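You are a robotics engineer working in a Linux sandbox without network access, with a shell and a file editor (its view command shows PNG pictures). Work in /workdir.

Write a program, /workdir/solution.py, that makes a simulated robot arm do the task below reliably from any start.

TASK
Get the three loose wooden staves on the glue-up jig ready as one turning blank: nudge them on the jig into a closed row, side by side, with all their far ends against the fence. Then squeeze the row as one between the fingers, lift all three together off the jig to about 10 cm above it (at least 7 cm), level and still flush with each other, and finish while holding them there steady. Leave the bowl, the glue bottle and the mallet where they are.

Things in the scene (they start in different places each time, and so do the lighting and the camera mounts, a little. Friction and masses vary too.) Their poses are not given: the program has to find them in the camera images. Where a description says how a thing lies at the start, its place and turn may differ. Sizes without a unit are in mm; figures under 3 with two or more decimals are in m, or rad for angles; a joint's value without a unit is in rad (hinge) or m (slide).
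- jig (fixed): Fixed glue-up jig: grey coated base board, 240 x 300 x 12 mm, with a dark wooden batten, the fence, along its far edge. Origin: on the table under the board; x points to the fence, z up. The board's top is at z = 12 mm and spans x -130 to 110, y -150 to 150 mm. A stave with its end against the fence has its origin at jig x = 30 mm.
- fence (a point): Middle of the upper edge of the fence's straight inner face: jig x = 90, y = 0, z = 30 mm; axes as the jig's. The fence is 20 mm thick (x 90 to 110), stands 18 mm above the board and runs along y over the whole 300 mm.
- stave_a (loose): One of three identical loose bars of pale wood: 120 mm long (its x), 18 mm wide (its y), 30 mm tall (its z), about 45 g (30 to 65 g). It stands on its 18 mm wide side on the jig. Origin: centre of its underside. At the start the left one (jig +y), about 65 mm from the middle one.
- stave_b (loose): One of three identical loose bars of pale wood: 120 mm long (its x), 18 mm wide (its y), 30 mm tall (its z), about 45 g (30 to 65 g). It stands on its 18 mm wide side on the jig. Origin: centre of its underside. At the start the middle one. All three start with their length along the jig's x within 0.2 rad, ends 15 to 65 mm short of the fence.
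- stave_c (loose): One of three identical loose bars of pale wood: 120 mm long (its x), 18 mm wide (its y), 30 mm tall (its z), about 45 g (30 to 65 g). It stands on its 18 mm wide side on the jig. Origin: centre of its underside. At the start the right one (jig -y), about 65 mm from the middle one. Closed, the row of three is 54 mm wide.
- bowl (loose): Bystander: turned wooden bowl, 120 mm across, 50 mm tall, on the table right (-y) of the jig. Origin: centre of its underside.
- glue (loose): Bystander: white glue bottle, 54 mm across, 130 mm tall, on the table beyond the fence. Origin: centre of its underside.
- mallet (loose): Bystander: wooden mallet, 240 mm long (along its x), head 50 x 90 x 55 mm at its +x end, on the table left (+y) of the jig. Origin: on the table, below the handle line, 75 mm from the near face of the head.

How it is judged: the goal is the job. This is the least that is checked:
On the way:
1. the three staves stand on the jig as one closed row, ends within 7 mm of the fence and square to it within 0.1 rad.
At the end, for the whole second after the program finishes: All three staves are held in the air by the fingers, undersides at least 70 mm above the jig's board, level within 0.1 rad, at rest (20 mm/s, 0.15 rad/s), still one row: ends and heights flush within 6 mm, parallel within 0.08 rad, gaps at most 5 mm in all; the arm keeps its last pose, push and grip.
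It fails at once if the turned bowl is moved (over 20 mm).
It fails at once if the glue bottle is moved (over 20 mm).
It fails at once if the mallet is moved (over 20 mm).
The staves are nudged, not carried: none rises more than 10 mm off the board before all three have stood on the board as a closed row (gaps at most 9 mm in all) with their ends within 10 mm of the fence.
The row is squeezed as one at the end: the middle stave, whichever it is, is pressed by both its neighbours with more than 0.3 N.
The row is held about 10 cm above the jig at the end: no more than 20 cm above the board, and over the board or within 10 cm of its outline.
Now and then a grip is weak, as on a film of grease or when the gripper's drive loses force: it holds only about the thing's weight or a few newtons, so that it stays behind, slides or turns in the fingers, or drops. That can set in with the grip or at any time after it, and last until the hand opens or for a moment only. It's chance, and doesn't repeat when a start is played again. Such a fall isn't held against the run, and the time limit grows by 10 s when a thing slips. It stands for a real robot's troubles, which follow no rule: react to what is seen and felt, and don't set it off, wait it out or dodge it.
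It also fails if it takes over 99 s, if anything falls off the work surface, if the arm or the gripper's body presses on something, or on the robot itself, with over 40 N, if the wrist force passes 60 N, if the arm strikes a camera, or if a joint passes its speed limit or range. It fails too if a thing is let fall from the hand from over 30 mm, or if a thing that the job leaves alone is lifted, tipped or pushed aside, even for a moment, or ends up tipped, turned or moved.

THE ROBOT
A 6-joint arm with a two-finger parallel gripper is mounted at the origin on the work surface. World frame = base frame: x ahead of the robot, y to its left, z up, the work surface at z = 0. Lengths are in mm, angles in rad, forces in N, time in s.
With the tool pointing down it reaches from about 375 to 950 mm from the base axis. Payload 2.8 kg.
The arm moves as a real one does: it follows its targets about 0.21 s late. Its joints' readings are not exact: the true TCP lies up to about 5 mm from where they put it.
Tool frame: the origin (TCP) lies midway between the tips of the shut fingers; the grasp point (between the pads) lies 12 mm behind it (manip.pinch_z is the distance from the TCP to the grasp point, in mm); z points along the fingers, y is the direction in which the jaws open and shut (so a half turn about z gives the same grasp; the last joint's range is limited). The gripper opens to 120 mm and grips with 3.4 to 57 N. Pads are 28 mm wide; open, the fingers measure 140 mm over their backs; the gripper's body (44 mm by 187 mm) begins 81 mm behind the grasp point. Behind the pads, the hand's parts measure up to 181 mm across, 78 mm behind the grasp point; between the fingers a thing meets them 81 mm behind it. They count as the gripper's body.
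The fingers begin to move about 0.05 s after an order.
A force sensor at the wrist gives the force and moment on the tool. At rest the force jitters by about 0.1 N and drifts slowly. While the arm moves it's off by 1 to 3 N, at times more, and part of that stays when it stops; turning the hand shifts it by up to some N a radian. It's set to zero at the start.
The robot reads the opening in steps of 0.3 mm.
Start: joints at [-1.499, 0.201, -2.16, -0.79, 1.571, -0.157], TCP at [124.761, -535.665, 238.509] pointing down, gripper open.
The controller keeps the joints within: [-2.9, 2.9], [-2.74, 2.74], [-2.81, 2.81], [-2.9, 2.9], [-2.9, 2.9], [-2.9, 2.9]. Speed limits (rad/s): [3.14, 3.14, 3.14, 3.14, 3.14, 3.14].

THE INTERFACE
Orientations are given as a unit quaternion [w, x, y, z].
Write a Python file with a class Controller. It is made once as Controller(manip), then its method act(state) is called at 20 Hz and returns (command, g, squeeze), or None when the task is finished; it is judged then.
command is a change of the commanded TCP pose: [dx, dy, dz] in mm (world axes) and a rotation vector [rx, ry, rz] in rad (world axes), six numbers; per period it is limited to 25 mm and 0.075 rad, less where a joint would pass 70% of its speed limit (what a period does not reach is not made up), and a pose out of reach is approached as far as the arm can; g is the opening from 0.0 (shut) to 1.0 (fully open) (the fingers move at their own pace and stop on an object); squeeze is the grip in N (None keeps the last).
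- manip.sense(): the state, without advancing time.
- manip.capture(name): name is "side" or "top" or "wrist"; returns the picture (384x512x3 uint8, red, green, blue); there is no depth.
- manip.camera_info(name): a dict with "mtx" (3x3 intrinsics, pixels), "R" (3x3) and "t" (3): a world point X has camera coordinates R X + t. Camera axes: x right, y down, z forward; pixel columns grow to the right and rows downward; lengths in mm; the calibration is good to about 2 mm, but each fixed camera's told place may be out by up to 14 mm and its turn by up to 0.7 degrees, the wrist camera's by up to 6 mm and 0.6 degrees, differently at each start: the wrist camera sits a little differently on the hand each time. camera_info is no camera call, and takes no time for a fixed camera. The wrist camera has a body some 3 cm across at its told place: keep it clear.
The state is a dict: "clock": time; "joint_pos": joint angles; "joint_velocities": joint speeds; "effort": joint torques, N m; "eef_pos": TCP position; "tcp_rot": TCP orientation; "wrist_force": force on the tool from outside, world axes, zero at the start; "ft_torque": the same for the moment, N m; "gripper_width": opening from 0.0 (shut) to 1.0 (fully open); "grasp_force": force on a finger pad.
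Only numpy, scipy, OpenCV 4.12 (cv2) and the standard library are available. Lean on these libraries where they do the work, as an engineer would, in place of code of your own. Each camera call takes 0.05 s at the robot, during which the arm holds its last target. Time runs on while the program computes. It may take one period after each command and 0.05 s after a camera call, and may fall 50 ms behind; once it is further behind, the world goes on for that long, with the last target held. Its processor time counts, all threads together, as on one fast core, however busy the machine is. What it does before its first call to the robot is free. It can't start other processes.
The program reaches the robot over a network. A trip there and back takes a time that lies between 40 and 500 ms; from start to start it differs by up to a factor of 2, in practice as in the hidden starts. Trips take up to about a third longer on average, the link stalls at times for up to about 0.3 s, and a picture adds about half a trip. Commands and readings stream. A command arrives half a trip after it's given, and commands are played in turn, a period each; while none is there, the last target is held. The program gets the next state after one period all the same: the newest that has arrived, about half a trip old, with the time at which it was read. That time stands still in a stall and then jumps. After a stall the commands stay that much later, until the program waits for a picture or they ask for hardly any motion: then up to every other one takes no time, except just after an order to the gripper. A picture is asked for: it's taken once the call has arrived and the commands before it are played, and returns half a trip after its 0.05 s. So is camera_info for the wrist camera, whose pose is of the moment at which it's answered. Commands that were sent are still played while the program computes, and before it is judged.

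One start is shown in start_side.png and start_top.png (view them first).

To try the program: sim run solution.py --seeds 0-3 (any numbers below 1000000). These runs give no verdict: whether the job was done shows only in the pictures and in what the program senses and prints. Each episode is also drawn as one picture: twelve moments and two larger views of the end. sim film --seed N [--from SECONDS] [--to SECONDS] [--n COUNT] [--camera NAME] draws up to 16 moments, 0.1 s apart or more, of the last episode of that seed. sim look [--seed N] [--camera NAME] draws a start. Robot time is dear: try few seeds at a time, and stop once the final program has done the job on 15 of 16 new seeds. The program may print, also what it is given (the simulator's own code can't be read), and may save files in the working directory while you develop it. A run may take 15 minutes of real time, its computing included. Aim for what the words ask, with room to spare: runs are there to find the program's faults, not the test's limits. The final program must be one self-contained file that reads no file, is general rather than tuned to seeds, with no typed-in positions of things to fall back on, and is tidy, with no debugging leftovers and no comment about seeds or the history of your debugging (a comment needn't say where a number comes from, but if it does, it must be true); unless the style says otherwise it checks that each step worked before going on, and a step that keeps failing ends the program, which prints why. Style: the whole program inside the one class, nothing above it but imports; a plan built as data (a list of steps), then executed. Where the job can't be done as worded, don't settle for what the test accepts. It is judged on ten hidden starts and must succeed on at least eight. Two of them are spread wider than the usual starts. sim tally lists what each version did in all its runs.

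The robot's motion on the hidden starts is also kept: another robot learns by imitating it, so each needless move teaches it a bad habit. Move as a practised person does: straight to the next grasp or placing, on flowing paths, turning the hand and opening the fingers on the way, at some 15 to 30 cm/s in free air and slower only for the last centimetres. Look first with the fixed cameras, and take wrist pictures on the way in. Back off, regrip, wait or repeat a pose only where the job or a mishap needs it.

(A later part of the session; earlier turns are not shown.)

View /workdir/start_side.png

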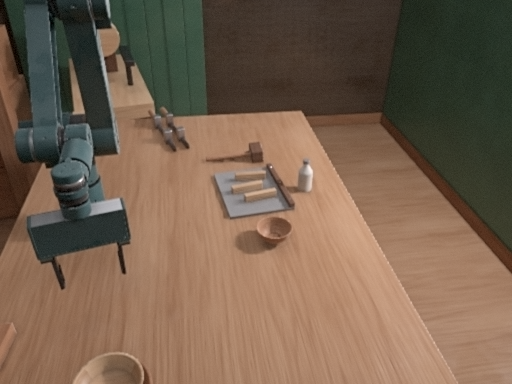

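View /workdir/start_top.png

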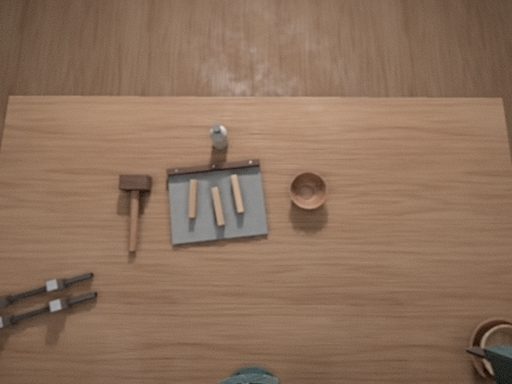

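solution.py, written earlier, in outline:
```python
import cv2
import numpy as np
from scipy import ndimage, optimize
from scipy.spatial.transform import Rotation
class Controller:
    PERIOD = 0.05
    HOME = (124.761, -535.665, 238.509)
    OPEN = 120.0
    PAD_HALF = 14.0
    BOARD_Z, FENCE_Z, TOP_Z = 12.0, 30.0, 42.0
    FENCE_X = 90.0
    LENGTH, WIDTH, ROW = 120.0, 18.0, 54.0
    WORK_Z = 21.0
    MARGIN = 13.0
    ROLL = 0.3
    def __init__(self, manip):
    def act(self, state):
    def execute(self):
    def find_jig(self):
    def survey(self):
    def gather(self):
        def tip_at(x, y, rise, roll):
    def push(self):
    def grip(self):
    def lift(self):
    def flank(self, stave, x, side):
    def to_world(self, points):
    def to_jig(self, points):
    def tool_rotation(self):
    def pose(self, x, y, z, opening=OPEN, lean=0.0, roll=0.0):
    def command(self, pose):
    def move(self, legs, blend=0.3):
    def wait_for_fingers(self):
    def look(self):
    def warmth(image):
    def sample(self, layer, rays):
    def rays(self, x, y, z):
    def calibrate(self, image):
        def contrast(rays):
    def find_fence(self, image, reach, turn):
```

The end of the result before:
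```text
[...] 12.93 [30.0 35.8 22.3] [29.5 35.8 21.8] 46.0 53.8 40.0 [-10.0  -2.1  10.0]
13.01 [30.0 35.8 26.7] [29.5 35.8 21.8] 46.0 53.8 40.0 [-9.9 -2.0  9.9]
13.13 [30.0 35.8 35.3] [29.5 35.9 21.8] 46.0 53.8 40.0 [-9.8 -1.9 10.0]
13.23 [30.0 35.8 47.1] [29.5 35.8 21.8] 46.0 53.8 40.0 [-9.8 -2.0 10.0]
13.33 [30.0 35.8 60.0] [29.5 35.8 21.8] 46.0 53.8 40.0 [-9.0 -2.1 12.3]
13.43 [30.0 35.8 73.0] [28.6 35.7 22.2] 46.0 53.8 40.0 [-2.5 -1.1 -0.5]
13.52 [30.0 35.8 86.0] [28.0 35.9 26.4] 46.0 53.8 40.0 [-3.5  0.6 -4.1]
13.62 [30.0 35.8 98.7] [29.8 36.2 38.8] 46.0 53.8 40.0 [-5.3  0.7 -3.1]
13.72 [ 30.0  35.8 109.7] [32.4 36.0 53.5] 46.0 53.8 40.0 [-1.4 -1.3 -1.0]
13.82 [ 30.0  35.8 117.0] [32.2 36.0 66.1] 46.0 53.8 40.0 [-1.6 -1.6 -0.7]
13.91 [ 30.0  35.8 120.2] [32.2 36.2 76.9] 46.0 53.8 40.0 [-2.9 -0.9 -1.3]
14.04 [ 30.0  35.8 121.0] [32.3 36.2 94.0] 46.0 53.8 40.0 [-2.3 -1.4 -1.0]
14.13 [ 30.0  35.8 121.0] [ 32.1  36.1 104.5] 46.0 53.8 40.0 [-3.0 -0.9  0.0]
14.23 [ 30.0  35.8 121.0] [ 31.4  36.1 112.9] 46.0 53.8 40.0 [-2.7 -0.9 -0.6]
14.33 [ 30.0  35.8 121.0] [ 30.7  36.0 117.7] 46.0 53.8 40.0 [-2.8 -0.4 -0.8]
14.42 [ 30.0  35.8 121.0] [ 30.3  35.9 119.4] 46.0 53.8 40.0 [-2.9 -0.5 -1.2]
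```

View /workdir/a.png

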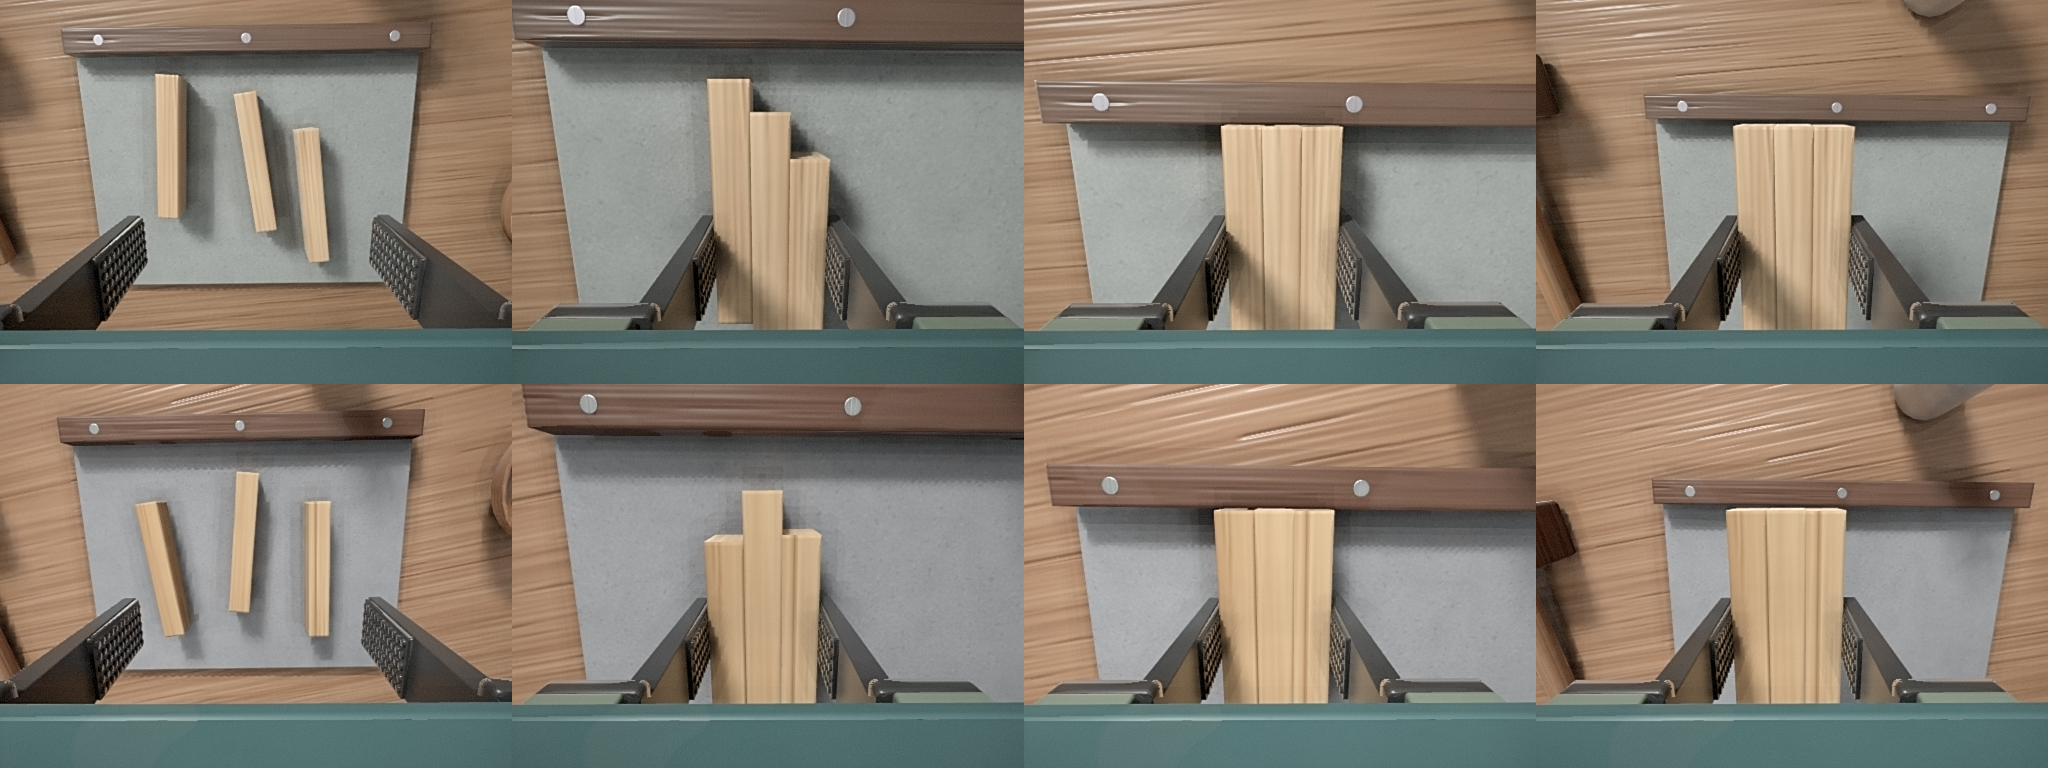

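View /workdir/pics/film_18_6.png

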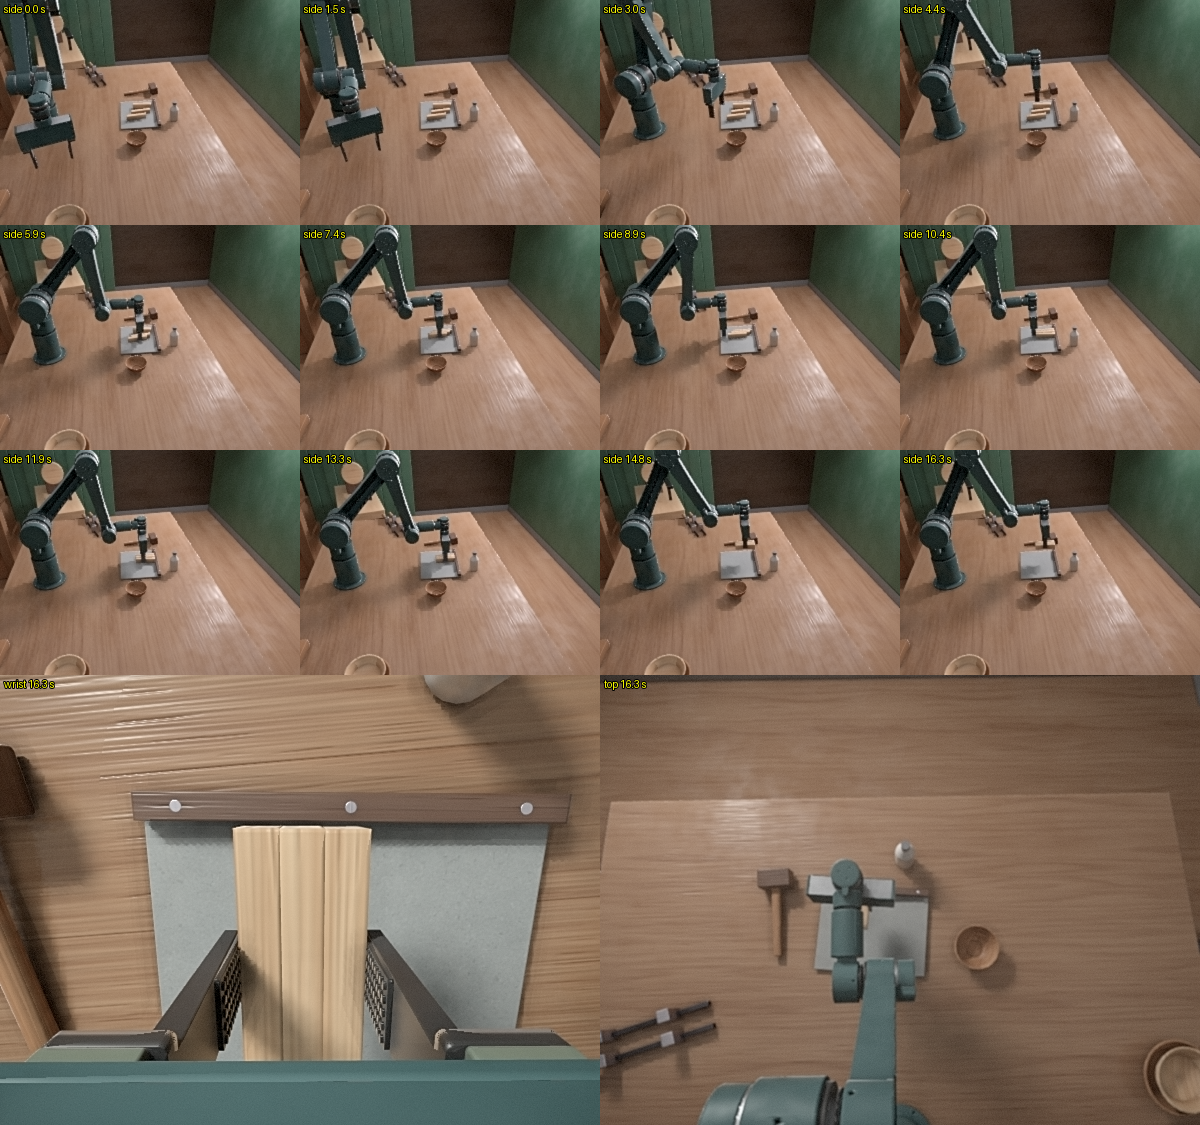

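```bash
cd /workdir; cat > v.py <<'E'
import pickle,glob,cv2,numpy as np
I=[pickle.load(open(f,'rb'))['im'] for f in sorted(glob.glob('d/h_*'))]+[p[0] for f in glob.glob('d/r_*') for p in pickle.load(open(f,'rb'))['pics']]
o=[]
for im in I:
    r,g,b=cv2.split(cv2.GaussianBlur(im.astype(np.float32),(0,0),.7))
    p=(g-b+0.3*(r-g))/(g+b+150)
    o.append(cv2.applyColorMap((np.clip(np.floor(p/.02),0,7)*36).astype(np.uint8),cv2.COLORMAP_TURBO))
bar=cv2.applyColorMap((np.repeat(np.arange(8),256)[None].repeat(30,0)*36).astype(np.uint8),cv2.COLORMAP_TURBO)
cv2.imwrite('a.png',np.vstack([np.hstack(o[i:i+4]) for i in range(0,16,4)]+[bar]))
E
python3 v.py
```

View /workdir/a.png

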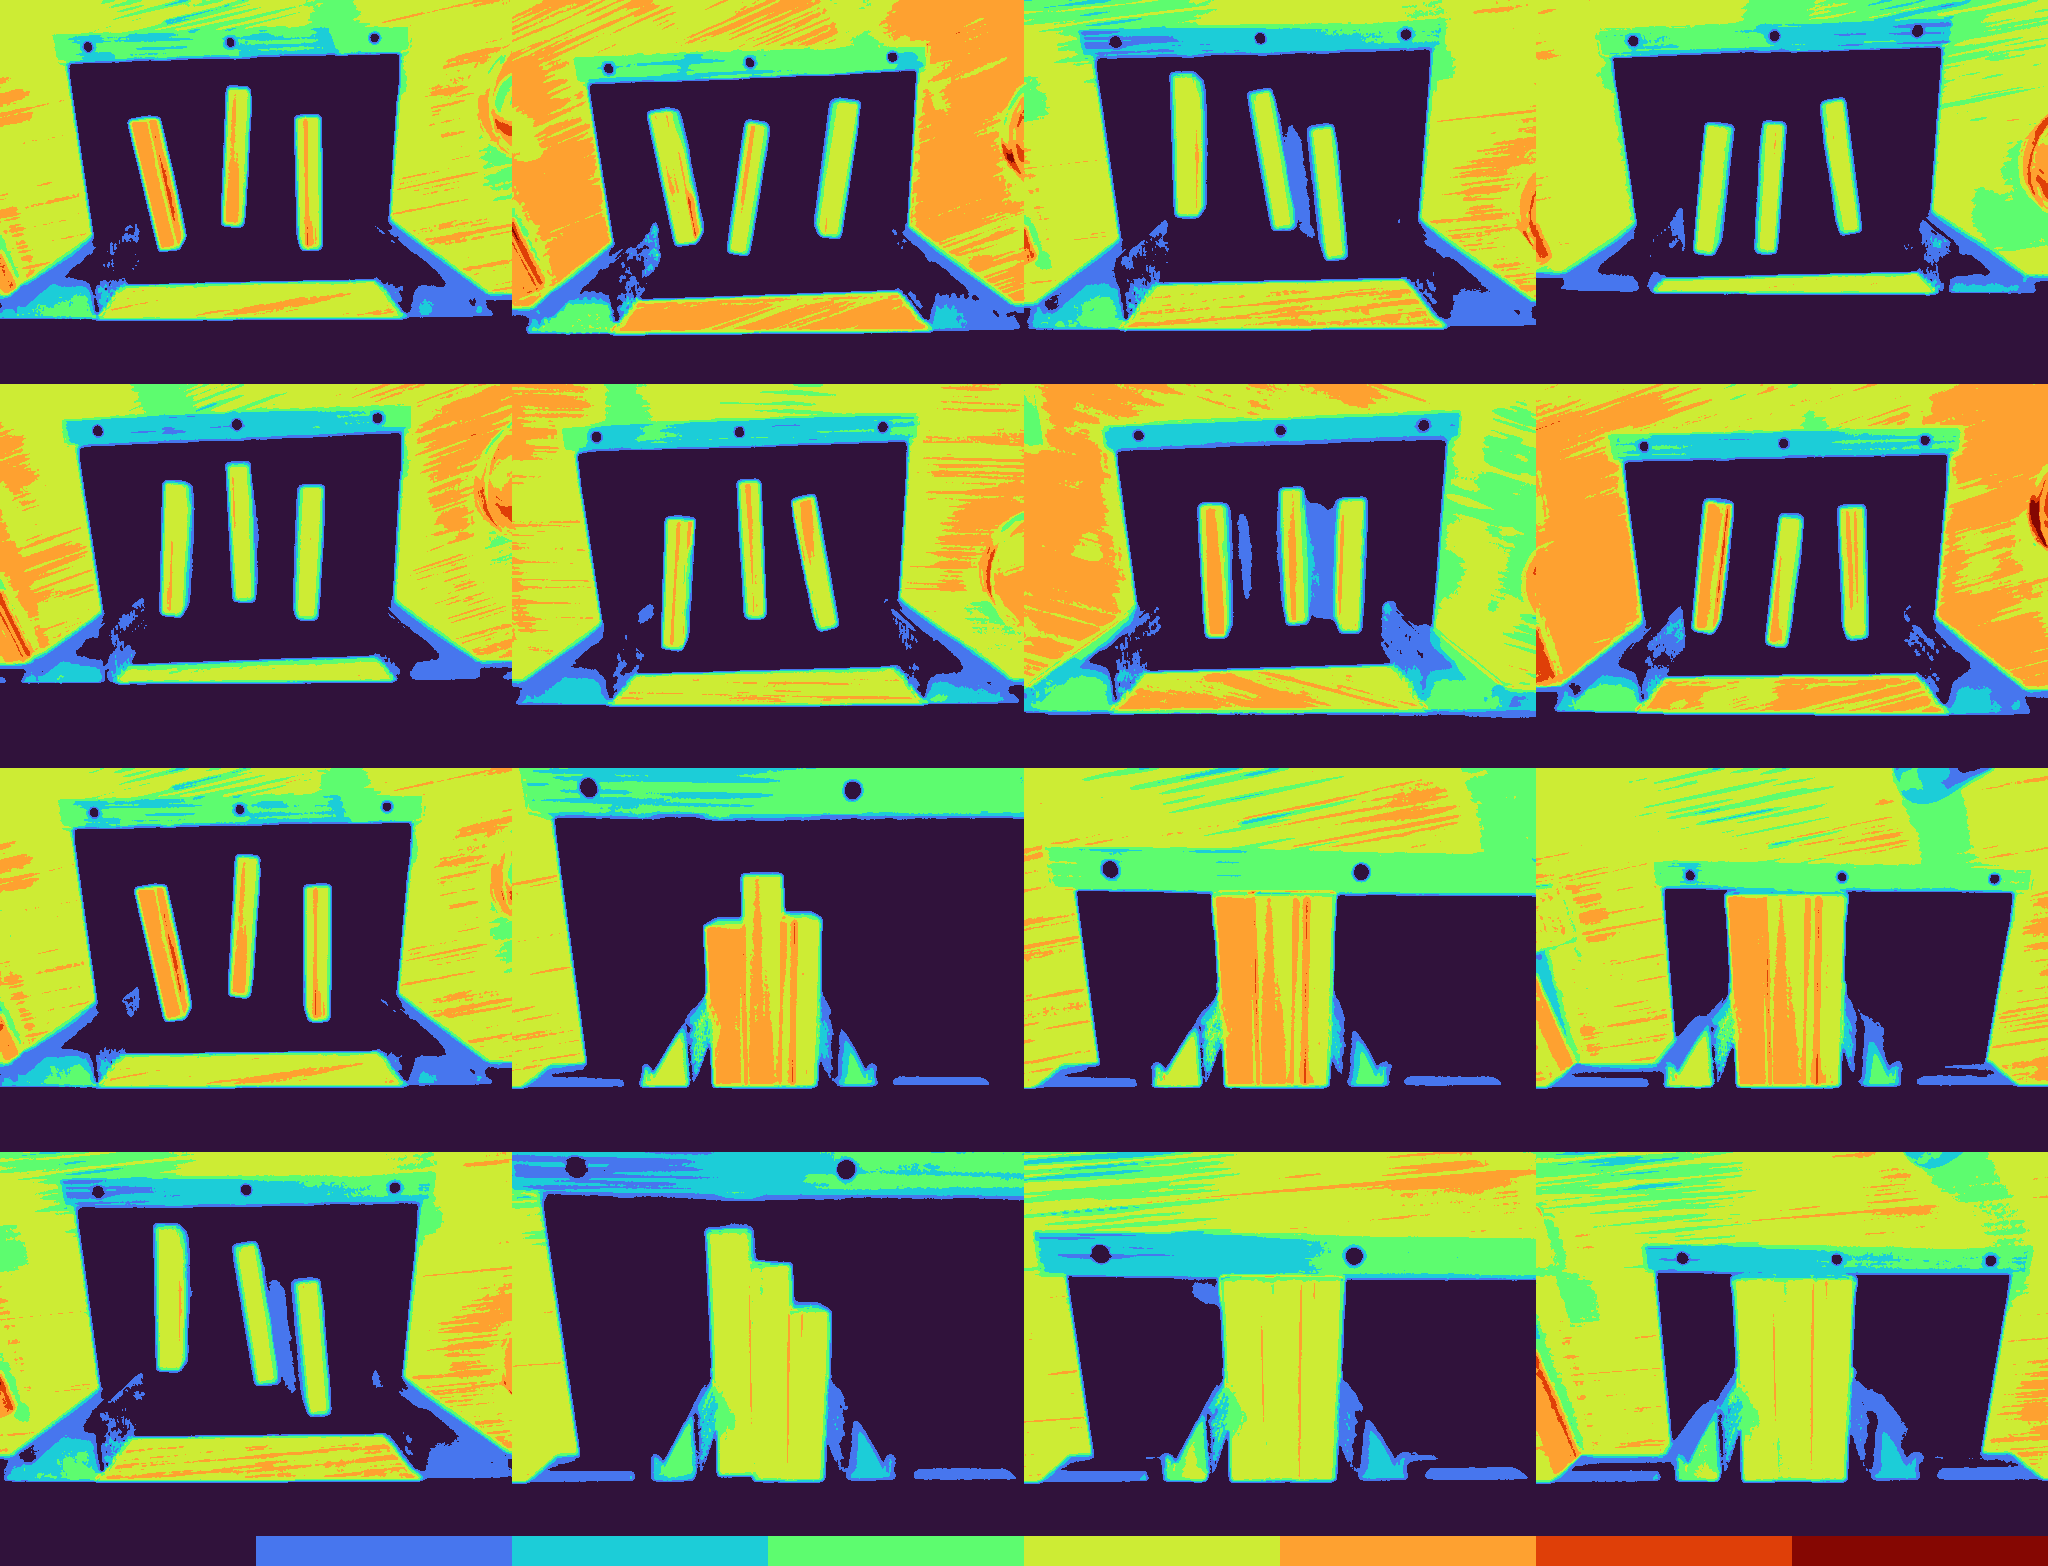

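```bash
cd /workdir; cat > solution.py <<'E'
import cv2
import numpy as np
from scipy import ndimage
from scipy.spatial.transform import Rotation


class Controller:
    """Nudges three staves into a row against the fence, then lifts them as one blank.

    The staves start wider apart than the jaws open, so the hand comes down rolled: the
    low finger sweeps one outer stave inwards until the high finger can drop beyond the
    other. Shutting the jaws closes the row. The fingers then push it home from behind,
    one on each seam, and take it by the middle.

    Lengths are in mm and places are in the jig's frame unless said otherwise. A pose is
    [x, y, z, yaw, lean, roll, opening] in the world; a stave is [x, y, turn].
    """

    # Robot
    PERIOD = 0.05
    START_TARGET = (124.761, -535.665, 238.509)
    OPEN = 120.0
    PAD_HALF = 14.0
    TIP_THICKNESS = 8.0
    FINGER_LEAD = 0.15  # s by which the fingers answer sooner than the arm
    INNER_REACH = 360.0  # nearer the base than this, the hand has to lean

    # Jig and staves
    BOARD_Z, TOP_Z = 12.0, 42.0
    BOARD_HALF = 150.0
    FENCE_X = 90.0
    LENGTH, WIDTH, ROW = 120.0, 18.0, 54.0

    # Technique
    VIEW = (-20.0, 0.0, 140.0)  # from here the wrist camera sees the whole board
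    WORK_Z = 21.0  # fingertips low on the staves, so that these slide and don't tip
    CLEARANCE = 13.0
    SWEEP_ROLL = 0.3
    SHUT = 46.0  # opening asked for to squeeze the row
    SEAMS = 10.0  # opening that puts a finger across each seam
    LIFT = 100.0
    LIGHT, FIRM = 8.0, 40.0  # grips, N
    TOUCH, BUMP = 6.0, 18.0  # wrist forces, N
    TRIES = 4

    class Mishap(Exception):
        """A step didn't work. Arguments: why, and the name of the plan to go on with."""

    def __init__(self, manip):
        self.manip = manip
        self.state = manip.sense()
        heading = self.tool_axes()[:, 0]
        self.target = np.array([*self.START_TARGET, np.arctan2(heading[1], heading[0]), 0, 0, self.OPEN])
        self.squeeze = self.LIGHT
        self.rest_force = np.zeros(3)
        self.origin = self.yaw = None  # the jig, in the world
        self.eye = self.lens = None  # the wrist camera's place and projection, in the tool's frame
        self.staves = self.ends = self.outline = None

        take = [self.grip_row, self.lift_row, self.check_hold]
        finish = [self.check_row, self.push_to_fence, *take]
        arrange = [self.survey, self.gather, *finish]
        self.plans = {
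            "whole job": [self.find_jig, *arrange],
            "start over": [self.let_go, *arrange],
            "push again": finish,
            "grip again": take,
            "set down": [self.set_down, *finish],
        }
        self.commands = self.execute(self.plans["whole job"])

    def act(self, state):
        self.state = state
        return next(self.commands, None)

    def execute(self, plan):
        """Yields the commands of the steps in turn; a mishap swaps in the plan it names."""
        todo, failed = list(plan), []
        while todo:
            step = todo.pop(0)
            try:
                yield from step() or ()
            except self.Mishap as mishap:
                reason, remedy = mishap.args
                failed.append(step)
                if remedy is None or failed.count(step) == self.TRIES:
                    print(f"Giving up at {step.__name__}: {reason}.")
                    return
                print(f"{step.__name__}: {reason}; {remedy}.")
                todo = list(self.plans[remedy])
        print("The row is held above the jig.")

    # ---------------------------------------------------------------- steps

    def find_jig(self):
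        """Finds the grey board in the top camera and notes how the wrist camera is mounted."""
        wrist = self.manip.camera_info("wrist")
        self.state = self.manip.sense()
        self.lens = wrist["mtx"] @ wrist["R"] @ self.tool_axes()
        self.eye = (-wrist["R"].T @ wrist["t"] - self.state["eef_pos"]) @ self.tool_axes()

        top, image = self.manip.camera_info("top"), self.manip.capture("top")
        eye, unproject = -top["R"].T @ top["t"], np.linalg.inv(top["mtx"] @ top["R"])
        warmth, lit = self.warmth(image), image[..., 1] > 50
        for limit in (0.09, 0.06, 0.12, 0.03):
            grey = ((abs(warmth) < limit) & lit).astype(np.uint8)
            grey = cv2.morphologyEx(grey, cv2.MORPH_OPEN, np.ones((5, 5), np.uint8))
            for contour in cv2.findContours(grey, cv2.RETR_EXTERNAL, cv2.CHAIN_APPROX_SIMPLE)[0]:
                rays = np.c_[contour[:, 0], np.ones(len(contour))] @ unproject.T
                rim = eye + rays * (self.BOARD_Z - eye[2]) / rays[:, 2:]
                centre, size, angle = cv2.minAreaRect(rim[:, :2].astype(np.float32))
                # The bare part of the board is 220 x 300, centred 20 short of the origin.
                if np.allclose(sorted(size), (220, 300), atol=25):
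                    self.yaw = np.radians((angle + 90 * (size[0] > size[1]) + 90) % 180 - 90)
                    self.origin = np.array([*centre, 0.0]) + 20 * self.jig_axes()[:, 0]
                    return
        raise self.Mishap("the top camera shows no jig", "whole job")

    def survey(self):
        """Comes in over the jig and measures it and the staves with the wrist camera."""
        view = self.pose(*self.VIEW)
        halfway = (self.target + view) / 2
        halfway[:2] *= max(1, (self.INNER_REACH + 50) / np.hypot(*halfway[:2]))
        yield from self.move([(halfway, 290), (view, 290)], blend=0.7)
        image = self.look()
        self.rest_force = self.state["wrist_force"]
        self.fit_camera(image)
        self.fit_fence(image, reach=32, turns=np.linspace(-0.08, 0.08, 33))
        self.fit_sides(image)
        self.staves = self.find_staves(image)

    def gather(self):
        """Sweeps one outer stave inwards, straddles all three and shuts the jaws lightly."""
        right, middle, left = self.staves
        # Sweep the one that is more out of step, aslant, so that it ends up more abreast.
        side = 1 if abs(left[0] - middle[0]) > abs(right[0] - middle[0]) else -1
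        swept, far = (left, right) if side > 0 else (right, left)
        travel = max(left[1] - right[1] + self.WIDTH + self.CLEARANCE - self.OPEN, 0)
        slack = np.array([6, 14 + 0.4 * travel])
        x0, x1 = swept[0] + np.clip((middle[0] + far[0]) / 2 - swept[0], -slack, slack)
        y0 = self.beside(swept, x0, side)
        y1 = self.beside(far, x1, -side) + side * self.OPEN

        def low_tip_at(x, y, rise, roll):
            z = self.WORK_Z + rise + (self.OPEN / 2 + self.TIP_THICKNESS) * np.sin(roll)
            return self.pose(x, y - side * self.OPEN / 2 * np.cos(roll), z, roll=-side * roll)

        if side * (y0 - y1) > 0:
            legs = [(low_tip_at(x0, y0, 45, self.SWEEP_ROLL), 200),
                    (low_tip_at(x0, y0, 0, self.SWEEP_ROLL), 130),
                    (low_tip_at(x1, y1, 0, 0.85 * self.SWEEP_ROLL), 90),
                    (low_tip_at(x1, y1, 0, 0), 90)]
        else:
            y1 = (self.beside(swept, x1, side) + y1) / 2
            legs = [(low_tip_at(x1, y1, 45, 0), 200), (low_tip_at(x1, y1, 0, 0), 130)]
        self.squeeze = self.LIGHT
        yield from self.move([*legs, (self.pose(x1, y1 - side * self.OPEN / 2, opening=self.SHUT), 60)])
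        yield from self.hold(0.1)

    def check_row(self):
        """With the jaws shut on the row, measures its ends and the fence from close by."""
        image = self.look()
        self.require_row()
        self.fit_fence(image, reach=6, turns=[0.0])
        self.ends = self.row_ends(image, self.TOP_Z)

    def push_to_fence(self):
        """Slips back off the row and pushes on its near ends until the fence is felt."""
        x, y, _ = self.to_jig(self.target[:3])
        rear = self.ends.min() - self.LENGTH
        radius = np.hypot(*self.to_world([rear - 2 * self.PAD_HALF, y, 0])[:2])
        lean = np.clip((self.INNER_REACH - radius) / 200, 0, 0.45)
        z = self.WORK_Z + self.PAD_HALF * np.sin(lean)
        nose = self.PAD_HALF / np.cos(lean) + (self.TOP_Z - z) * np.tan(lean)
        behind, home = rear - nose, self.FENCE_X - self.LENGTH - nose

        def felt():
            return self.wrist_load() > self.TOUCH

        # The arm dips when it draws in quickly, hence the few mm of extra height.
        yield from self.move([(self.pose(x, y, opening=70), 150),
                              (self.pose(x - 20, y, z + 4, 70), 160),
                              (self.pose(behind - 10, y, z + 4, 70, lean), 160),
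                              (self.pose(behind - 13, y, z + 3, self.SEAMS, lean), 110),
                              (self.pose(home - 4, y, z, self.SEAMS, lean), 90),
                              (self.pose(home + 1.5, y, z, self.SEAMS, lean), 12)])
        for _ in range(self.TRIES):
            yield from self.hold(0.6, until=felt)
            if felt():
                return
            yield from self.move([(self.shifted(dx=1.2), 12)], blend=0.1)
        raise self.Mishap("the fence wasn't felt", "start over")

    def grip_row(self):
        """Opens, takes the row firmly by its middle and checks that it is flush at the fence."""
        x, y, _ = self.to_jig(self.target[:3])
        middle = self.FENCE_X - self.LENGTH / 2
        ease = -6 if x < middle - self.LENGTH / 2 else 0
        self.squeeze = self.FIRM
        yield from self.move([(self.shifted(dx=ease), 50),
                              (self.shifted(dx=ease, opening=80), 105),
                              (self.pose(middle, y, opening=80), 160),
                              (self.pose(middle, y, opening=self.SHUT), 35)], guarded=False)
        yield from self.hold(0.1)
        image = self.look()
        self.require_row()
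        self.ends = self.row_ends(image, self.TOP_Z)
        if self.FENCE_X - self.ends.min() > 4 or np.ptp(self.ends) > 3:
            raise self.Mishap("the ends aren't all at the fence", "push again")
        if self.grip_is_weak():
            raise self.Mishap("the grip is weak", "grip again")
        self.outline = self.row_in_hand(image)

    def lift_row(self):
        """Lifts, drawing away from the fence so that the ends don't rub on it."""
        yield from self.move([(self.shifted(dx=-15, dz=self.LIFT), 150)], blend=0.5,
                             guarded=False, until=self.grip_is_weak)
        yield from self.hold(0.2, until=self.grip_is_weak)

    def check_hold(self):
        """Checks that the row still sits in the hand as it did on the board."""
        image = self.look()
        self.require_row()
        if self.grip_is_weak():
            raise self.Mishap("the grip went weak", "set down")
        (ends, drops), (old_ends, old_drops) = self.row_in_hand(image), self.outline
        if abs(ends - old_ends).max() > 3 or abs(drops - old_drops).max() > 3:
            raise self.Mishap("the row slipped in the fingers", "set down")

    def set_down(self):
        """Lowers the row in a grip light enough for the board to push it level again."""
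        x, y, z = self.to_jig(self.target[:3])
        self.squeeze = self.LIGHT
        yield from self.move([(self.pose(x, y, min(z, self.WORK_Z + 25), self.SHUT), 150),
                              (self.pose(x, y, opening=self.SHUT), 50)], guarded=False)
        yield from self.hold(0.1)

    def let_go(self):
        """Frees the fingers and rises clear of the staves."""
        opening = min(self.opening() + 16, self.OPEN)
        rise = max(self.TOP_Z + 50 - self.target[2], 0)
        yield from self.move([(self.shifted(dx=-3, opening=opening), 60),
                              (self.shifted(dx=-3, dz=rise, opening=opening), 150),
                              (self.shifted(dx=-3, dz=rise, opening=self.OPEN), 120)], guarded=False)

    def beside(self, stave, x, side):
        """The y at which a pad centred at x clears the stave's left (+1) or right (-1) flank."""
        slope = np.tan(stave[2])
        room = self.WIDTH / 2 + self.PAD_HALF * abs(slope) + self.CLEARANCE
        return stave[1] + slope * (x - stave[0]) + side * room

    # ---------------------------------------------------------------- touch

    def opening(self):
        return self.state["gripper_width"] * self.OPEN

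    def wrist_load(self):
        return np.linalg.norm(self.state["wrist_force"] - self.rest_force)

    def grip_is_weak(self):
        return self.state["grasp_force"] < self.FIRM / 3

    def require_row(self):
        if abs(self.opening() - self.ROW) > 2.5:
            raise self.Mishap(f"the jaws stand at {self.opening():.0f} mm, not on a row of three", "start over")

    # ---------------------------------------------------------------- frames and motion

    def jig_axes(self):
        return Rotation.from_euler("z", self.yaw).as_matrix()

    def tool_axes(self):
        return Rotation.from_quat(np.roll(self.state["tcp_rot"], -1)).as_matrix()

    def to_world(self, points):
        return np.asarray(points, float) @ self.jig_axes().T + self.origin

    def to_jig(self, points):
        return (points - self.origin) @ self.jig_axes()

    def pose(self, x, y, z=WORK_Z, opening=OPEN, lean=0.0, roll=0.0):
        return np.array([*self.to_world([x, y, z]), self.yaw, lean, roll, opening])

    def shifted(self, dx=0.0, dz=0.0, opening=None):
        """The present target, moved along the jig's axes."""
        pose = self.target.copy()
        pose[:3] += self.jig_axes() @ (dx, 0, dz)
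        if opening is not None:
            pose[6] = opening
        return pose

    def command(self, pose):
        turn = Rotation.from_euler("ZYX", pose[3:6]) * Rotation.from_euler("ZYX", self.target[3:6]).inv()
        change = np.r_[pose[:3] - self.target[:3], turn.as_rotvec()]
        self.target = pose
        return change, float(np.clip(pose[6] / self.OPEN, 0, 1)), self.squeeze

    def move(self, legs, blend=0.3, guarded=True, until=None):
        """Flows through (pose, mm/s) legs, rounding starts, corners and stops over `blend` s."""
        poses = np.array([self.target] + [pose for pose, _ in legs])
        steps = np.diff(poses, axis=0)
        lengths = np.maximum(np.linalg.norm(steps[:, :3], axis=1), abs(steps[:, 6]) / 2)
        spans = np.maximum(lengths / [speed for _, speed in legs], np.linalg.norm(steps[:, 3:6], axis=1) / 0.8)
        times = np.r_[0, np.cumsum(spans + 1e-6)]
        half = round(blend / 2 / self.PERIOD)
        ticks = np.arange(1 - half, np.ceil(times[-1] / self.PERIOD) + half + 1) * self.PERIOD
        path = np.column_stack([np.interp(ticks, times, column) for column in poses.T])
        window = np.hanning(2 * half + 3)
        path = ndimage.convolve1d(path, window / window.sum(), axis=0, mode="nearest")
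        path[:, 6] = np.interp(ticks - self.FINGER_LEAD, times, poses[:, 6])
        for index, pose in enumerate(path):
            if until and until():
                return
            if guarded and self.wrist_load() > self.BUMP:
                yield from self.retrace(path[:index])
                raise self.Mishap("the hand met something", "start over")
            yield self.command(pose)

    def retrace(self, path):
        """Quickly takes back the last commands, which ran ahead of the arm."""
        for pose in path[:-13:-2]:
            yield self.command(pose)

    def hold(self, seconds, until=None):
        for _ in range(round(seconds / self.PERIOD)):
            if until and until():
                return
            yield self.command(self.target)

    # ---------------------------------------------------------------- wrist camera

    def look(self):
        image = self.manip.capture("wrist")
        self.state = self.manip.sense()
        return image

    @staticmethod
    def smooth(layer):
        return cv2.GaussianBlur(layer.astype(np.float32), (0, 0), 0.7)

    def warmth(self, image):
        """About 0 on the grey board and 0.2 on any wood, lit or shaded."""
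        red, blue = self.smooth(image[..., 0]), self.smooth(image[..., 2])
        return (red - blue) / (red + blue + 1)

    def along(self, layer, rays):
        """A picture layer's values along a grid of sight lines given in the tool's axes."""
        pixels = rays @ self.lens.T
        return cv2.remap(layer, (pixels[..., :2] / pixels[..., 2:]).astype(np.float32), None, cv2.INTER_LINEAR)

    def sample(self, layer, x, y, z):
        """A picture layer's values at a grid of places."""
        points = self.to_world(np.stack(np.broadcast_arrays(x, y, z), -1))
        return self.along(layer, (points - self.state["eef_pos"]) @ self.tool_axes() - self.eye)

    def fit_camera(self, image):
        """Corrects the camera's place until the open fingertips' dark outline is where it belongs."""
        shade = np.log(self.smooth(image[..., 1]) + 10)
        edges = [((14, 62, 0), (14, 67, 0), (0.8, 0, 0)),  # from, to, outwards
                 ((12, 60, 0), (-12, 60, 0), (0, -0.8, 0)),
                 ((14, 68, -1), (14, 69, -30), (0.5, 0.5, 0))]
        points = np.vstack([np.linspace(a, b, 8) * (1, side, 1) for a, b, _ in edges for side in (1, -1)])
        out = np.vstack([np.tile(n, (8, 1)) * (1, side, 1) for _, _, n in edges for side in (1, -1)])
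        for reach, count in ((9, 13j), (1.2, 9j)):
            eyes = self.eye + np.mgrid[(slice(-reach, reach, count),) * 3].reshape(3, -1).T
            rays = points - eyes[:, None]
            contrast = np.tanh(2 * (self.along(shade, rays + out) - self.along(shade, rays - out)))
            self.eye = eyes[contrast.mean(1).argmax()]

    def board_edge(self, warmth, x, y, dx, dy):
        """How clearly each line of places has grey board behind it and wood (dx, dy) ahead, 0 to 1."""
        step = (self.sample(warmth, x + dx, y + dy, self.BOARD_Z)
                - self.sample(warmth, x - dx, y - dy, self.BOARD_Z))
        return np.clip(step / 0.2, 0, 1).mean(1)

    def fit_fence(self, image, reach, turns):
        """Shifts and turns the jig's frame onto the foot of the fence."""
        shift, turn = (grid.reshape(-1, 1) for grid in np.meshgrid(np.linspace(-reach, reach, 65), turns))
        y = np.linspace(-120, 120, 40)
        score = self.board_edge(self.warmth(image), self.FENCE_X + shift - turn * y, y, 1.5, 0)
        best = score.argmax()
        if score[best] < 0.1:
            raise self.Mishap("the wrist camera shows no fence", "start over")
        foot = self.to_world([self.FENCE_X + shift[best, 0], 0, 0])
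        self.yaw += turn[best, 0]
        self.origin = foot - self.FENCE_X * self.jig_axes()[:, 0]

    def fit_sides(self, image):
        """Centres the jig's frame between the board's side edges."""
        warmth, x, shift = self.warmth(image), np.linspace(-10, 80, 20), np.arange(-35.0, 36)[:, None]
        score = sum(self.board_edge(warmth, x, shift + side * self.BOARD_HALF, 0, 2 * side) for side in (1, -1))
        self.origin = self.to_world([0, shift[score.argmax(), 0], 0])

    def find_staves(self, image):
        """The three staves from right to left, whether or not they touch."""
        cell = 2.0
        x, y = np.mgrid[-126:89:cell, -144:145:cell]
        wood = np.clip((self.warmth(image) - 0.07) / 0.08, 0, 1)
        # A stave stands where wood shows both at the board's height and at a stave's.
        ground = np.minimum(self.sample(wood, x, y, self.BOARD_Z), self.sample(wood, x, y, self.TOP_Z))
        size = ground.shape[::-1]
        box = np.round(np.array([self.WIDTH, self.LENGTH - cell]) / cell).astype(int)
        staves = []
        for _ in range(3):
            fits = []
            for turn in np.linspace(-0.6, 0.6, 41):
                warp = cv2.getRotationMatrix2D((size[0] / 2, size[1] / 2), -np.degrees(turn), 1)
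                turned = cv2.warpAffine(ground, warp, size)
                # Wood around the box counts against it, so a row is taken apart from its edge.
                _, score, _, spot = cv2.minMaxLoc(cv2.blur(turned, box) - 0.3 * cv2.blur(turned, box + 4))
                column, row = cv2.invertAffineTransform(warp) @ (*spot, 1)
                fits.append((score, x[0, 0] + row * cell, y[0, 0] + column * cell, turn))
            score, cx, cy, turn = max(fits)
            if score < 0.5:
                raise self.Mishap(f"only {len(staves)} staves are seen lying along the board", "start over")
            staves.append((cx, cy, turn))
            local = (x - cx + 1j * (y - cy)) * np.exp(-1j * turn)
            ground[(abs(local.real) <= self.LENGTH / 2) & (abs(local.imag) <= self.WIDTH / 2)] = 0
        return np.array(sorted(staves, key=lambda stave: stave[1]))

    def row_ends(self, image, top):
        """The x of the far end of each stave between the jaws, their tops being at height `top`."""
        hand = self.to_jig(self.state["eef_pos"])
        red, warmth = self.smooth(image[..., 0]), self.warmth(image)
        x = np.arange(hand[0] + 5, min(self.FENCE_X + 4, hand[0] + 105), 0.25)
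        ends = []
        for lane in (-self.WIDTH, 0, self.WIDTH):
            y = hand[1] + lane + np.linspace(-5, 5, 11)[:, None]
            pale = self.sample(red * np.clip(warmth / 0.15, 0, 1), x, y, top).mean(0)
            ends.append(x[ndimage.gaussian_filter1d(pale, 3, order=1).argmin()])
        return np.array(ends)

    def row_in_hand(self, image):
        """How far the held staves' ends stick out, and how far below the camera the row's top is.

        The latter follows from the row's apparent width, at the pads and near the far end.
        """
        hand = self.to_jig(self.state["eef_pos"])
        rise = self.TOP_Z - self.WORK_Z
        red, across = self.smooth(image[..., 0]), np.arange(20, 33, 0.05)
        widths = np.zeros(2)
        for index, station in enumerate((-5, 47)):
            x = hand[0] + station + np.linspace(-7, 7, 29)[:, None]
            for side in (1, -1):
                profile = self.sample(red, x, hand[1] + side * across, hand[2] + rise).mean(0)
                widths[index] += across[ndimage.gaussian_filter1d(profile, 8, order=1).argmin()]
        return self.row_ends(image, hand[2] + rise) - hand[0], (-self.eye[2] - rise) * self.ROW / widths
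E
cat > tail.py <<'E'


import pickle,time
Base=Controller
class Controller(Base):
    def __init__(s,m):
        s.log=[];s.pics=[];s.tag=int(abs(m.camera_info('top')['t'][0])*1000);print('tag',s.tag)
        super().__init__(m)
    def look(s):
        im=super().look()
        s.pics.append((im,{k:np.copy(v) if isinstance(v,np.ndarray) else v for k,v in s.__dict__.items() if k in('state','origin','yaw','eye','lens','target')}))
        return im
    def find_staves(s,im):
        r=super().find_staves(im);print('jig',s.origin.round(),round(s.yaw,2),'staves',r.round(2).tolist());return r
    def row_in_hand(s,im):
        r=super().row_in_hand(im);print('t %.1f hand'%s.state['clock'],r[0].round(1),r[1].round(1),round(s.opening(),1),round(s.state['grasp_force'],1),'load',round(s.wrist_load(),1));return r
    def act(s,st):
        try: r=super().act(st)
        except Exception:
            import traceback;print(traceback.format_exc());r=None
        s.log.append((st,s.target.copy()))
        if r is None: pickle.dump(dict(log=s.log,pics=s.pics,origin=s.origin,yaw=s.yaw),open('d/r_%d.pkl'%s.tag,'wb'))
        return r
E
cat > off.py <<'E'
import pickle,glob,numpy as np,time
from solution import Controller as C
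np.set_printoptions(suppress=True,precision=2)
for f in glob.glob('d/r_*'):
    P=pickle.load(open(f,'rb'))['pics']
    c=C.__new__(C);c.__dict__.update(P[0][1]);im=P[0][0];t=time.time()
    c.fit_camera(im);c.fit_fence(im,32,np.linspace(-.08,.08,33));c.fit_sides(im);print(c.find_staves(im),time.time()-t)
    c.state=P[1][1]['state'];print(c.row_ends(P[1][0],42))
    for k in(2,3): c.state=P[k][1]['state'];print(c.row_in_hand(P[k][0]))
E
python3 off.py
```

```text
[[-19.93 -68.09   0.03]
 [  3.64  -3.97  -0.09]
 [-17.84  66.49   0.12]] 0.03256821632385254
[45.68 62.18 42.93]
(array([60.75, 61.  , 61.  ]), array([157.21, 142.92]))
(array([61.  , 60.75, 60.5 ]), array([153.45, 146.6 ]))
[[-30.62 -59.38   0.09]
 [  0.06 -11.44   0.15]
 [ 13.56  61.41  -0.09]] 0.030208110809326172
[39.99 58.74 71.74]
(array([60.5 , 60.75, 61.  ]), array([143.24, 141.56]))
(array([61.  , 61.25, 61.25]), array([143.81, 145.69]))
```

```bash
cd /workdir; python3 - <<'E'
s=open('solution.py').read()
s=s[:s.index('    def row_in_hand')]+'''    def grain(self, image, drops):
        """The grain across each held stave, at the pads and near the far end, were it to sit `drops` lower.

        Returns unit vectors, indexed by [drop, station, stave].
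        """
        drop, station, lane, x, y = np.meshgrid(drops, (0, 47), (-self.WIDTH, 0, self.WIDTH),
                                                np.linspace(-7, 7, 10), np.linspace(-8, 8, 48), indexing="ij")
        rays = np.stack([station + x, lane + y, drop + self.WORK_Z - self.TOP_Z], -1) - self.eye
        shade = self.along(np.log(self.smooth(image[..., 1]) + 10), rays.reshape(-1, 48, 3))
        stripes = np.diff(shade.reshape(drop.shape).mean(-2))
        stripes -= stripes.mean(-1, keepdims=True)
        return stripes / (np.linalg.norm(stripes, axis=-1, keepdims=True) + 1e-9)

    def sag(self, before, after):
        """How far the row has sunk in the hand between two pictures, at the pads and near the far end."""
        drops = np.arange(-12, 24, 0.5)
        likeness = (self.grain(before, [0]) * self.grain(after, drops)).sum((-2, -1))
        return drops[likeness.argmax(0)]
'''
s=s.replace('''        self.outline = self.row_in_hand(image)
''','''        self.as_gripped = image, self.ends - self.hand()[0]
''').replace('self.ends = self.outline = None','self.ends = self.as_gripped = None')
s=s.replace('''        (ends, drops), (old_ends, old_drops) = self.row_in_hand(image), self.outline
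        if abs(ends - old_ends).max() > 3 or abs(drops - old_drops).max() > 3:
''','''        before, overhang = self.as_gripped
        slide = self.row_ends(image) - self.hand()[0] - overhang
        if abs(slide).max() > 2.5 or abs(self.sag(before, image)).max() > 2.5:
''')
s=s.replace('self.row_ends(image, self.TOP_Z)','self.row_ends(image)').replace('''row_ends(self, image, top):
        """The x of the far end of each stave between the jaws, their tops being at height `top`."""
        hand = self.to_jig(self.state["eef_pos"])
''','''row_ends(self, image):
        """The x of the far end of each stave between the jaws."""
        hand = self.hand()
        top = hand[2] + self.TOP_Z - self.WORK_Z
''').replace('''    def pose(self, x''','''    def hand(self):
        return self.to_jig(self.state["eef_pos"])

    def pose(self, x''')
open('solution.py','w').write(s)
t=open('tail.py').read()
a=t.index('    def row_in_hand');b=t.index('    def act')
t=t[:a]+'''    def row_ends(s,im):
        r=super().row_ends(im);print('t %.1f ends'%s.state['clock'],r.round(1),round(s.opening(),1),round(s.state['grasp_force'],1),'load',round(s.wrist_load(),1));return r
    def sag(s,a,b):
        r=super().sag(a,b);print('sag',r);return r
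'''+t[b:]
open('tail.py','w').write(t)
o=open('off.py').read().replace(',42))','))')
o=o[:o.index('    for k in')]+'''    dr=np.arange(-12,24,.5);L=(c.grain(P[2][0],[0])*c.grain(P[3][0],dr)).sum(-1);print(dr[L.argmax(0)],L.max(0),c.sag(P[2][0],P[3][0]))
'''
open('off.py','w').write(o)
E
python3 off.py; cat solution.py tail.py > dev.py; sim run dev.py --seeds 0-5
```

```text
[[-19.93 -68.09   0.03]
 [  3.64  -3.97  -0.09]
 [-17.84  66.49   0.12]] 0.03336691856384277
[45.68 62.18 42.93]
[[0.5 0.  0. ]
 [0.5 0.  2.5]] [[0.98 1.   1.  ]
 [0.89 1.   0.79]] [0. 1.]
[[-30.62 -59.38   0.09]
 [  0.06 -11.44   0.15]
 [ 13.56  61.41  -0.09]] 0.029665470123291016
[39.99 58.74 71.74]
[[0.  0.  0.5]
 [1.  0.  5.5]] [[0.98 1.   1.  ]
 [0.88 1.   0.44]] [0.  1.5]
seed 0: ran (32.26 s, 0.05 s of it while the program computed)
  peaks (forces smoothed over 0.04 s; joint_speed as a share of its limit): {'wrist_N': 47.99, 'joint_speed': 0.81}
  printed:
    tag 20311
    jig [492.   7.   0.] -0.33 staves [[7.02, -75.55, -0.12], [-7.27, 4.13, -0.18], [4.04, 68.25, 0.09]]
    t 7.0 ends [62.4 53.2 63.7] 53.8 8.0 load 0.6
    t 11.8 ends [90.6 90.6 90.9] 53.8 40.0 load 6.4
    t 13.5 ends [77.4 77.4 77.1] 53.8 40.0 load 1.7
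    sag [1.5 3.5]
    check_hold: the row slipped in the fingers; set down.
    t 15.3 ends [77.4 77.4 77.4] 53.8 8.0 load 1.5
    t 20.6 ends [91.4 91.6 91.4] 53.8 40.0 load 7.2
    t 22.4 ends [77.1 77.3 76.8] 53.8 40.0 load 1.5
    sag [1.  3.5]
    check_hold: the row slipped in the fingers; set down.
    t 24.4 ends [76.8 76.8 76.3] 53.8 8.0 load 6.3
    t 29.1 ends [90.3 90.3 90.1] 53.8 40.0 load 2.8
    t 30.9 ends [77.3 77.6 76.8] 53.8 40.0 load 1.2
    sag [1.5 2.5]
    The row is held above the jig.
seed 1: ran (15.27 s)
  peaks (forces smoothed over 0.04 s; joint_speed as a share of its limit): {'wrist_N': 15.99, 'joint_speed': 0.23}
  printed:
    tag 59046
    jig [602. 163.   0.] 0.33 staves [[-16.0, -52.0, 0.0], [-5.86, -3.64, 0.03], [-16.05, 65.97, -0.03]]
    t 7.3 ends [43.2 51.7 43.9] 53.8 8.0 load 1.1
    t 12.1 ends [88.2 89.  89.5] 53.8 40.0 load 7.4
    t 13.9 ends [74.4 75.1 75.6] 53.8 40.0 load 1.7
    sag [0. 2.]
    The row is held above the jig.
seed 2: ran (15.8 s, 0.05 s of it while the program computed)
  peaks (forces smoothed over 0.04 s; joint_speed as a share of its limit): {'wrist_N': 15.37, 'joint_speed': 0.21}
  printed:
    tag 65050
    jig [598.  36.   0.] -0.28 staves [[-12.59, -55.78, 0.06], [-19.23, 6.24, -0.15], [-5.29, 70.85, -0.18]]
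    t 7.2 ends [48.3 43.6 53.1] 53.8 8.0 load 1.6
    t 12.7 ends [91.5 91.2 91.5] 53.8 40.0 load 5.4
    t 14.4 ends [76.8 76.8 76.6] 53.8 40.0 load 1.5
    sag [0.5 0.5]
    The row is held above the jig.
seed 3: ran (37.59 s, 0.05 s of it while the program computed)
  peaks (forces smoothed over 0.04 s; joint_speed as a share of its limit): {'wrist_N': 10.06, 'joint_speed': 0.22}
  printed:
    tag 29372
    jig [583.  42.   0.] 0.07 staves [[-11.37, -57.76, 0.18], [2.0, -4.0, 0.0], [-26.38, 65.98, -0.15]]
    t 6.8 ends [49.2 60.4 43.9] 53.8 8.0 load 1.1
    t 11.5 ends [90.  89.8 90.3] 53.8 40.0 load 5.3
    t 13.2 ends [75.5 75.5 76. ] 53.8 40.0 load 2.0
    sag [0.  4.5]
    check_hold: the row slipped in the fingers; set down.
    t 14.9 ends [75.7 75.9 76.2] 53.8 8.0 load 1.8
    t 19.3 ends [89.7 90.4 90.4] 53.8 40.0 load 5.9
    t 21.0 ends [75.9 75.4 75.9] 53.8 40.0 load 1.6
    sag [0.  4.5]
    check_hold: the row slipped in the fingers; set down.
    t 22.7 ends [75.8 75.5 76.3] 53.8 8.0 load 1.7
    t 26.9 ends [89.9 90.4 90.4] 53.8 40.0 load 6.0
    t 28.6 ends [75.7 75.5 76. ] 53.8 40.0 load 1.8
    sag [0.  4.5]
    check_hold: the row slipped in the fingers; set down.
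    t 30.3 ends [75.8 75.5 76.3] 53.8 8.0 load 1.5
    t 34.6 ends [89.7 90.4 90.4] 53.8 40.0 load 5.8
    t 36.2 ends [75.9 75.4 76.2] 53.8 40.0 load 1.8
    sag [0.  4.5]
    Giving up at check_hold: the row slipped in the fingers.
seed 4: ran (37.72 s)
  peaks (forces smoothed over 0.04 s; joint_speed as a share of its limit): {'wrist_N': 12.39, 'joint_speed': 0.2}
  printed:
    tag 4141
    jig [591. -67.   0.] -0.27 staves [[-13.31, -54.38, -0.06], [8.0, 4.0, 0.0], [-4.33, 64.67, -0.15]]
    t 6.7 ends [53.1 66.4 57.6] 53.8 8.0 load 1.7
    t 11.2 ends [89.7 90.  90.2] 53.8 40.0 load 5.6
    t 12.9 ends [75.3 75.8 76.1] 53.8 40.0 load 1.4
    sag [0. 5.]
    check_hold: the row slipped in the fingers; set down.
    t 14.7 ends [75.4 76.2 75.9] 53.8 8.0 load 0.9
    t 19.0 ends [90.1 90.1 90.6] 53.8 40.0 load 6.0
    t 20.7 ends [75.6 76.1 76.1] 53.8 40.0 load 1.2
    sag [0. 5.]
    check_hold: the row slipped in the fingers; set down.
    t 22.4 ends [75.6 76.1 76.3] 53.8 8.0 load 1.0
    t 26.8 ends [90.1 90.1 90.4] 53.8 40.0 load 4.9
    t 28.4 ends [75.6 75.8 76.1] 53.8 40.0 load 1.2
    sag [0. 5.]
    check_hold: the row slipped in the fingers; set down.
    t 30.2 ends [75.8 76.  76. ] 53.8 8.0 load 1.2
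    t 34.7 ends [89.9 90.4 90.4] 53.8 40.0 load 1.2
    t 36.3 ends [75.3 75.8 75.8] 53.8 40.0 load 1.3
    sag [0. 5.]
    Giving up at check_hold: the row slipped in the fingers.
seed 5: ran (17.84 s, 0.05 s of it while the program computed)
  peaks (forces smoothed over 0.04 s; joint_speed as a share of its limit): {'wrist_N': 10.0, 'joint_speed': 0.22}
  printed:
    tag 4434
    jig [590.  50.   0.] -0.14 staves [[-12.36, -49.73, 0.15], [-28.6, 13.36, -0.12], [-28.37, 66.92, -0.18]]
    t 7.2 ends [45.9 33.9 35.9] 53.8 8.0 load 0.5
    t 14.7 ends [93. 93. 93.] 53.8 40.0 load 6.3
    t 16.4 ends [79.2 79.2 79. ] 53.8 40.0 load 1.8
    sag [ 0.  -0.5]
    The row is held above the jig.
seed 0 drawn, picture: /workdir/pics/film_24_0.png
seed 1 drawn, picture: /workdir/pics/film_24_1.png
seed 2 drawn, picture: /workdir/pics/film_24_2.png
seed 3 drawn, picture: /workdir/pics/film_24_3.png
seed 4 drawn, picture: /workdir/pics/film_24_4.png
seed 5 drawn, picture: /workdir/pics/film_24_5.png
6 run
```

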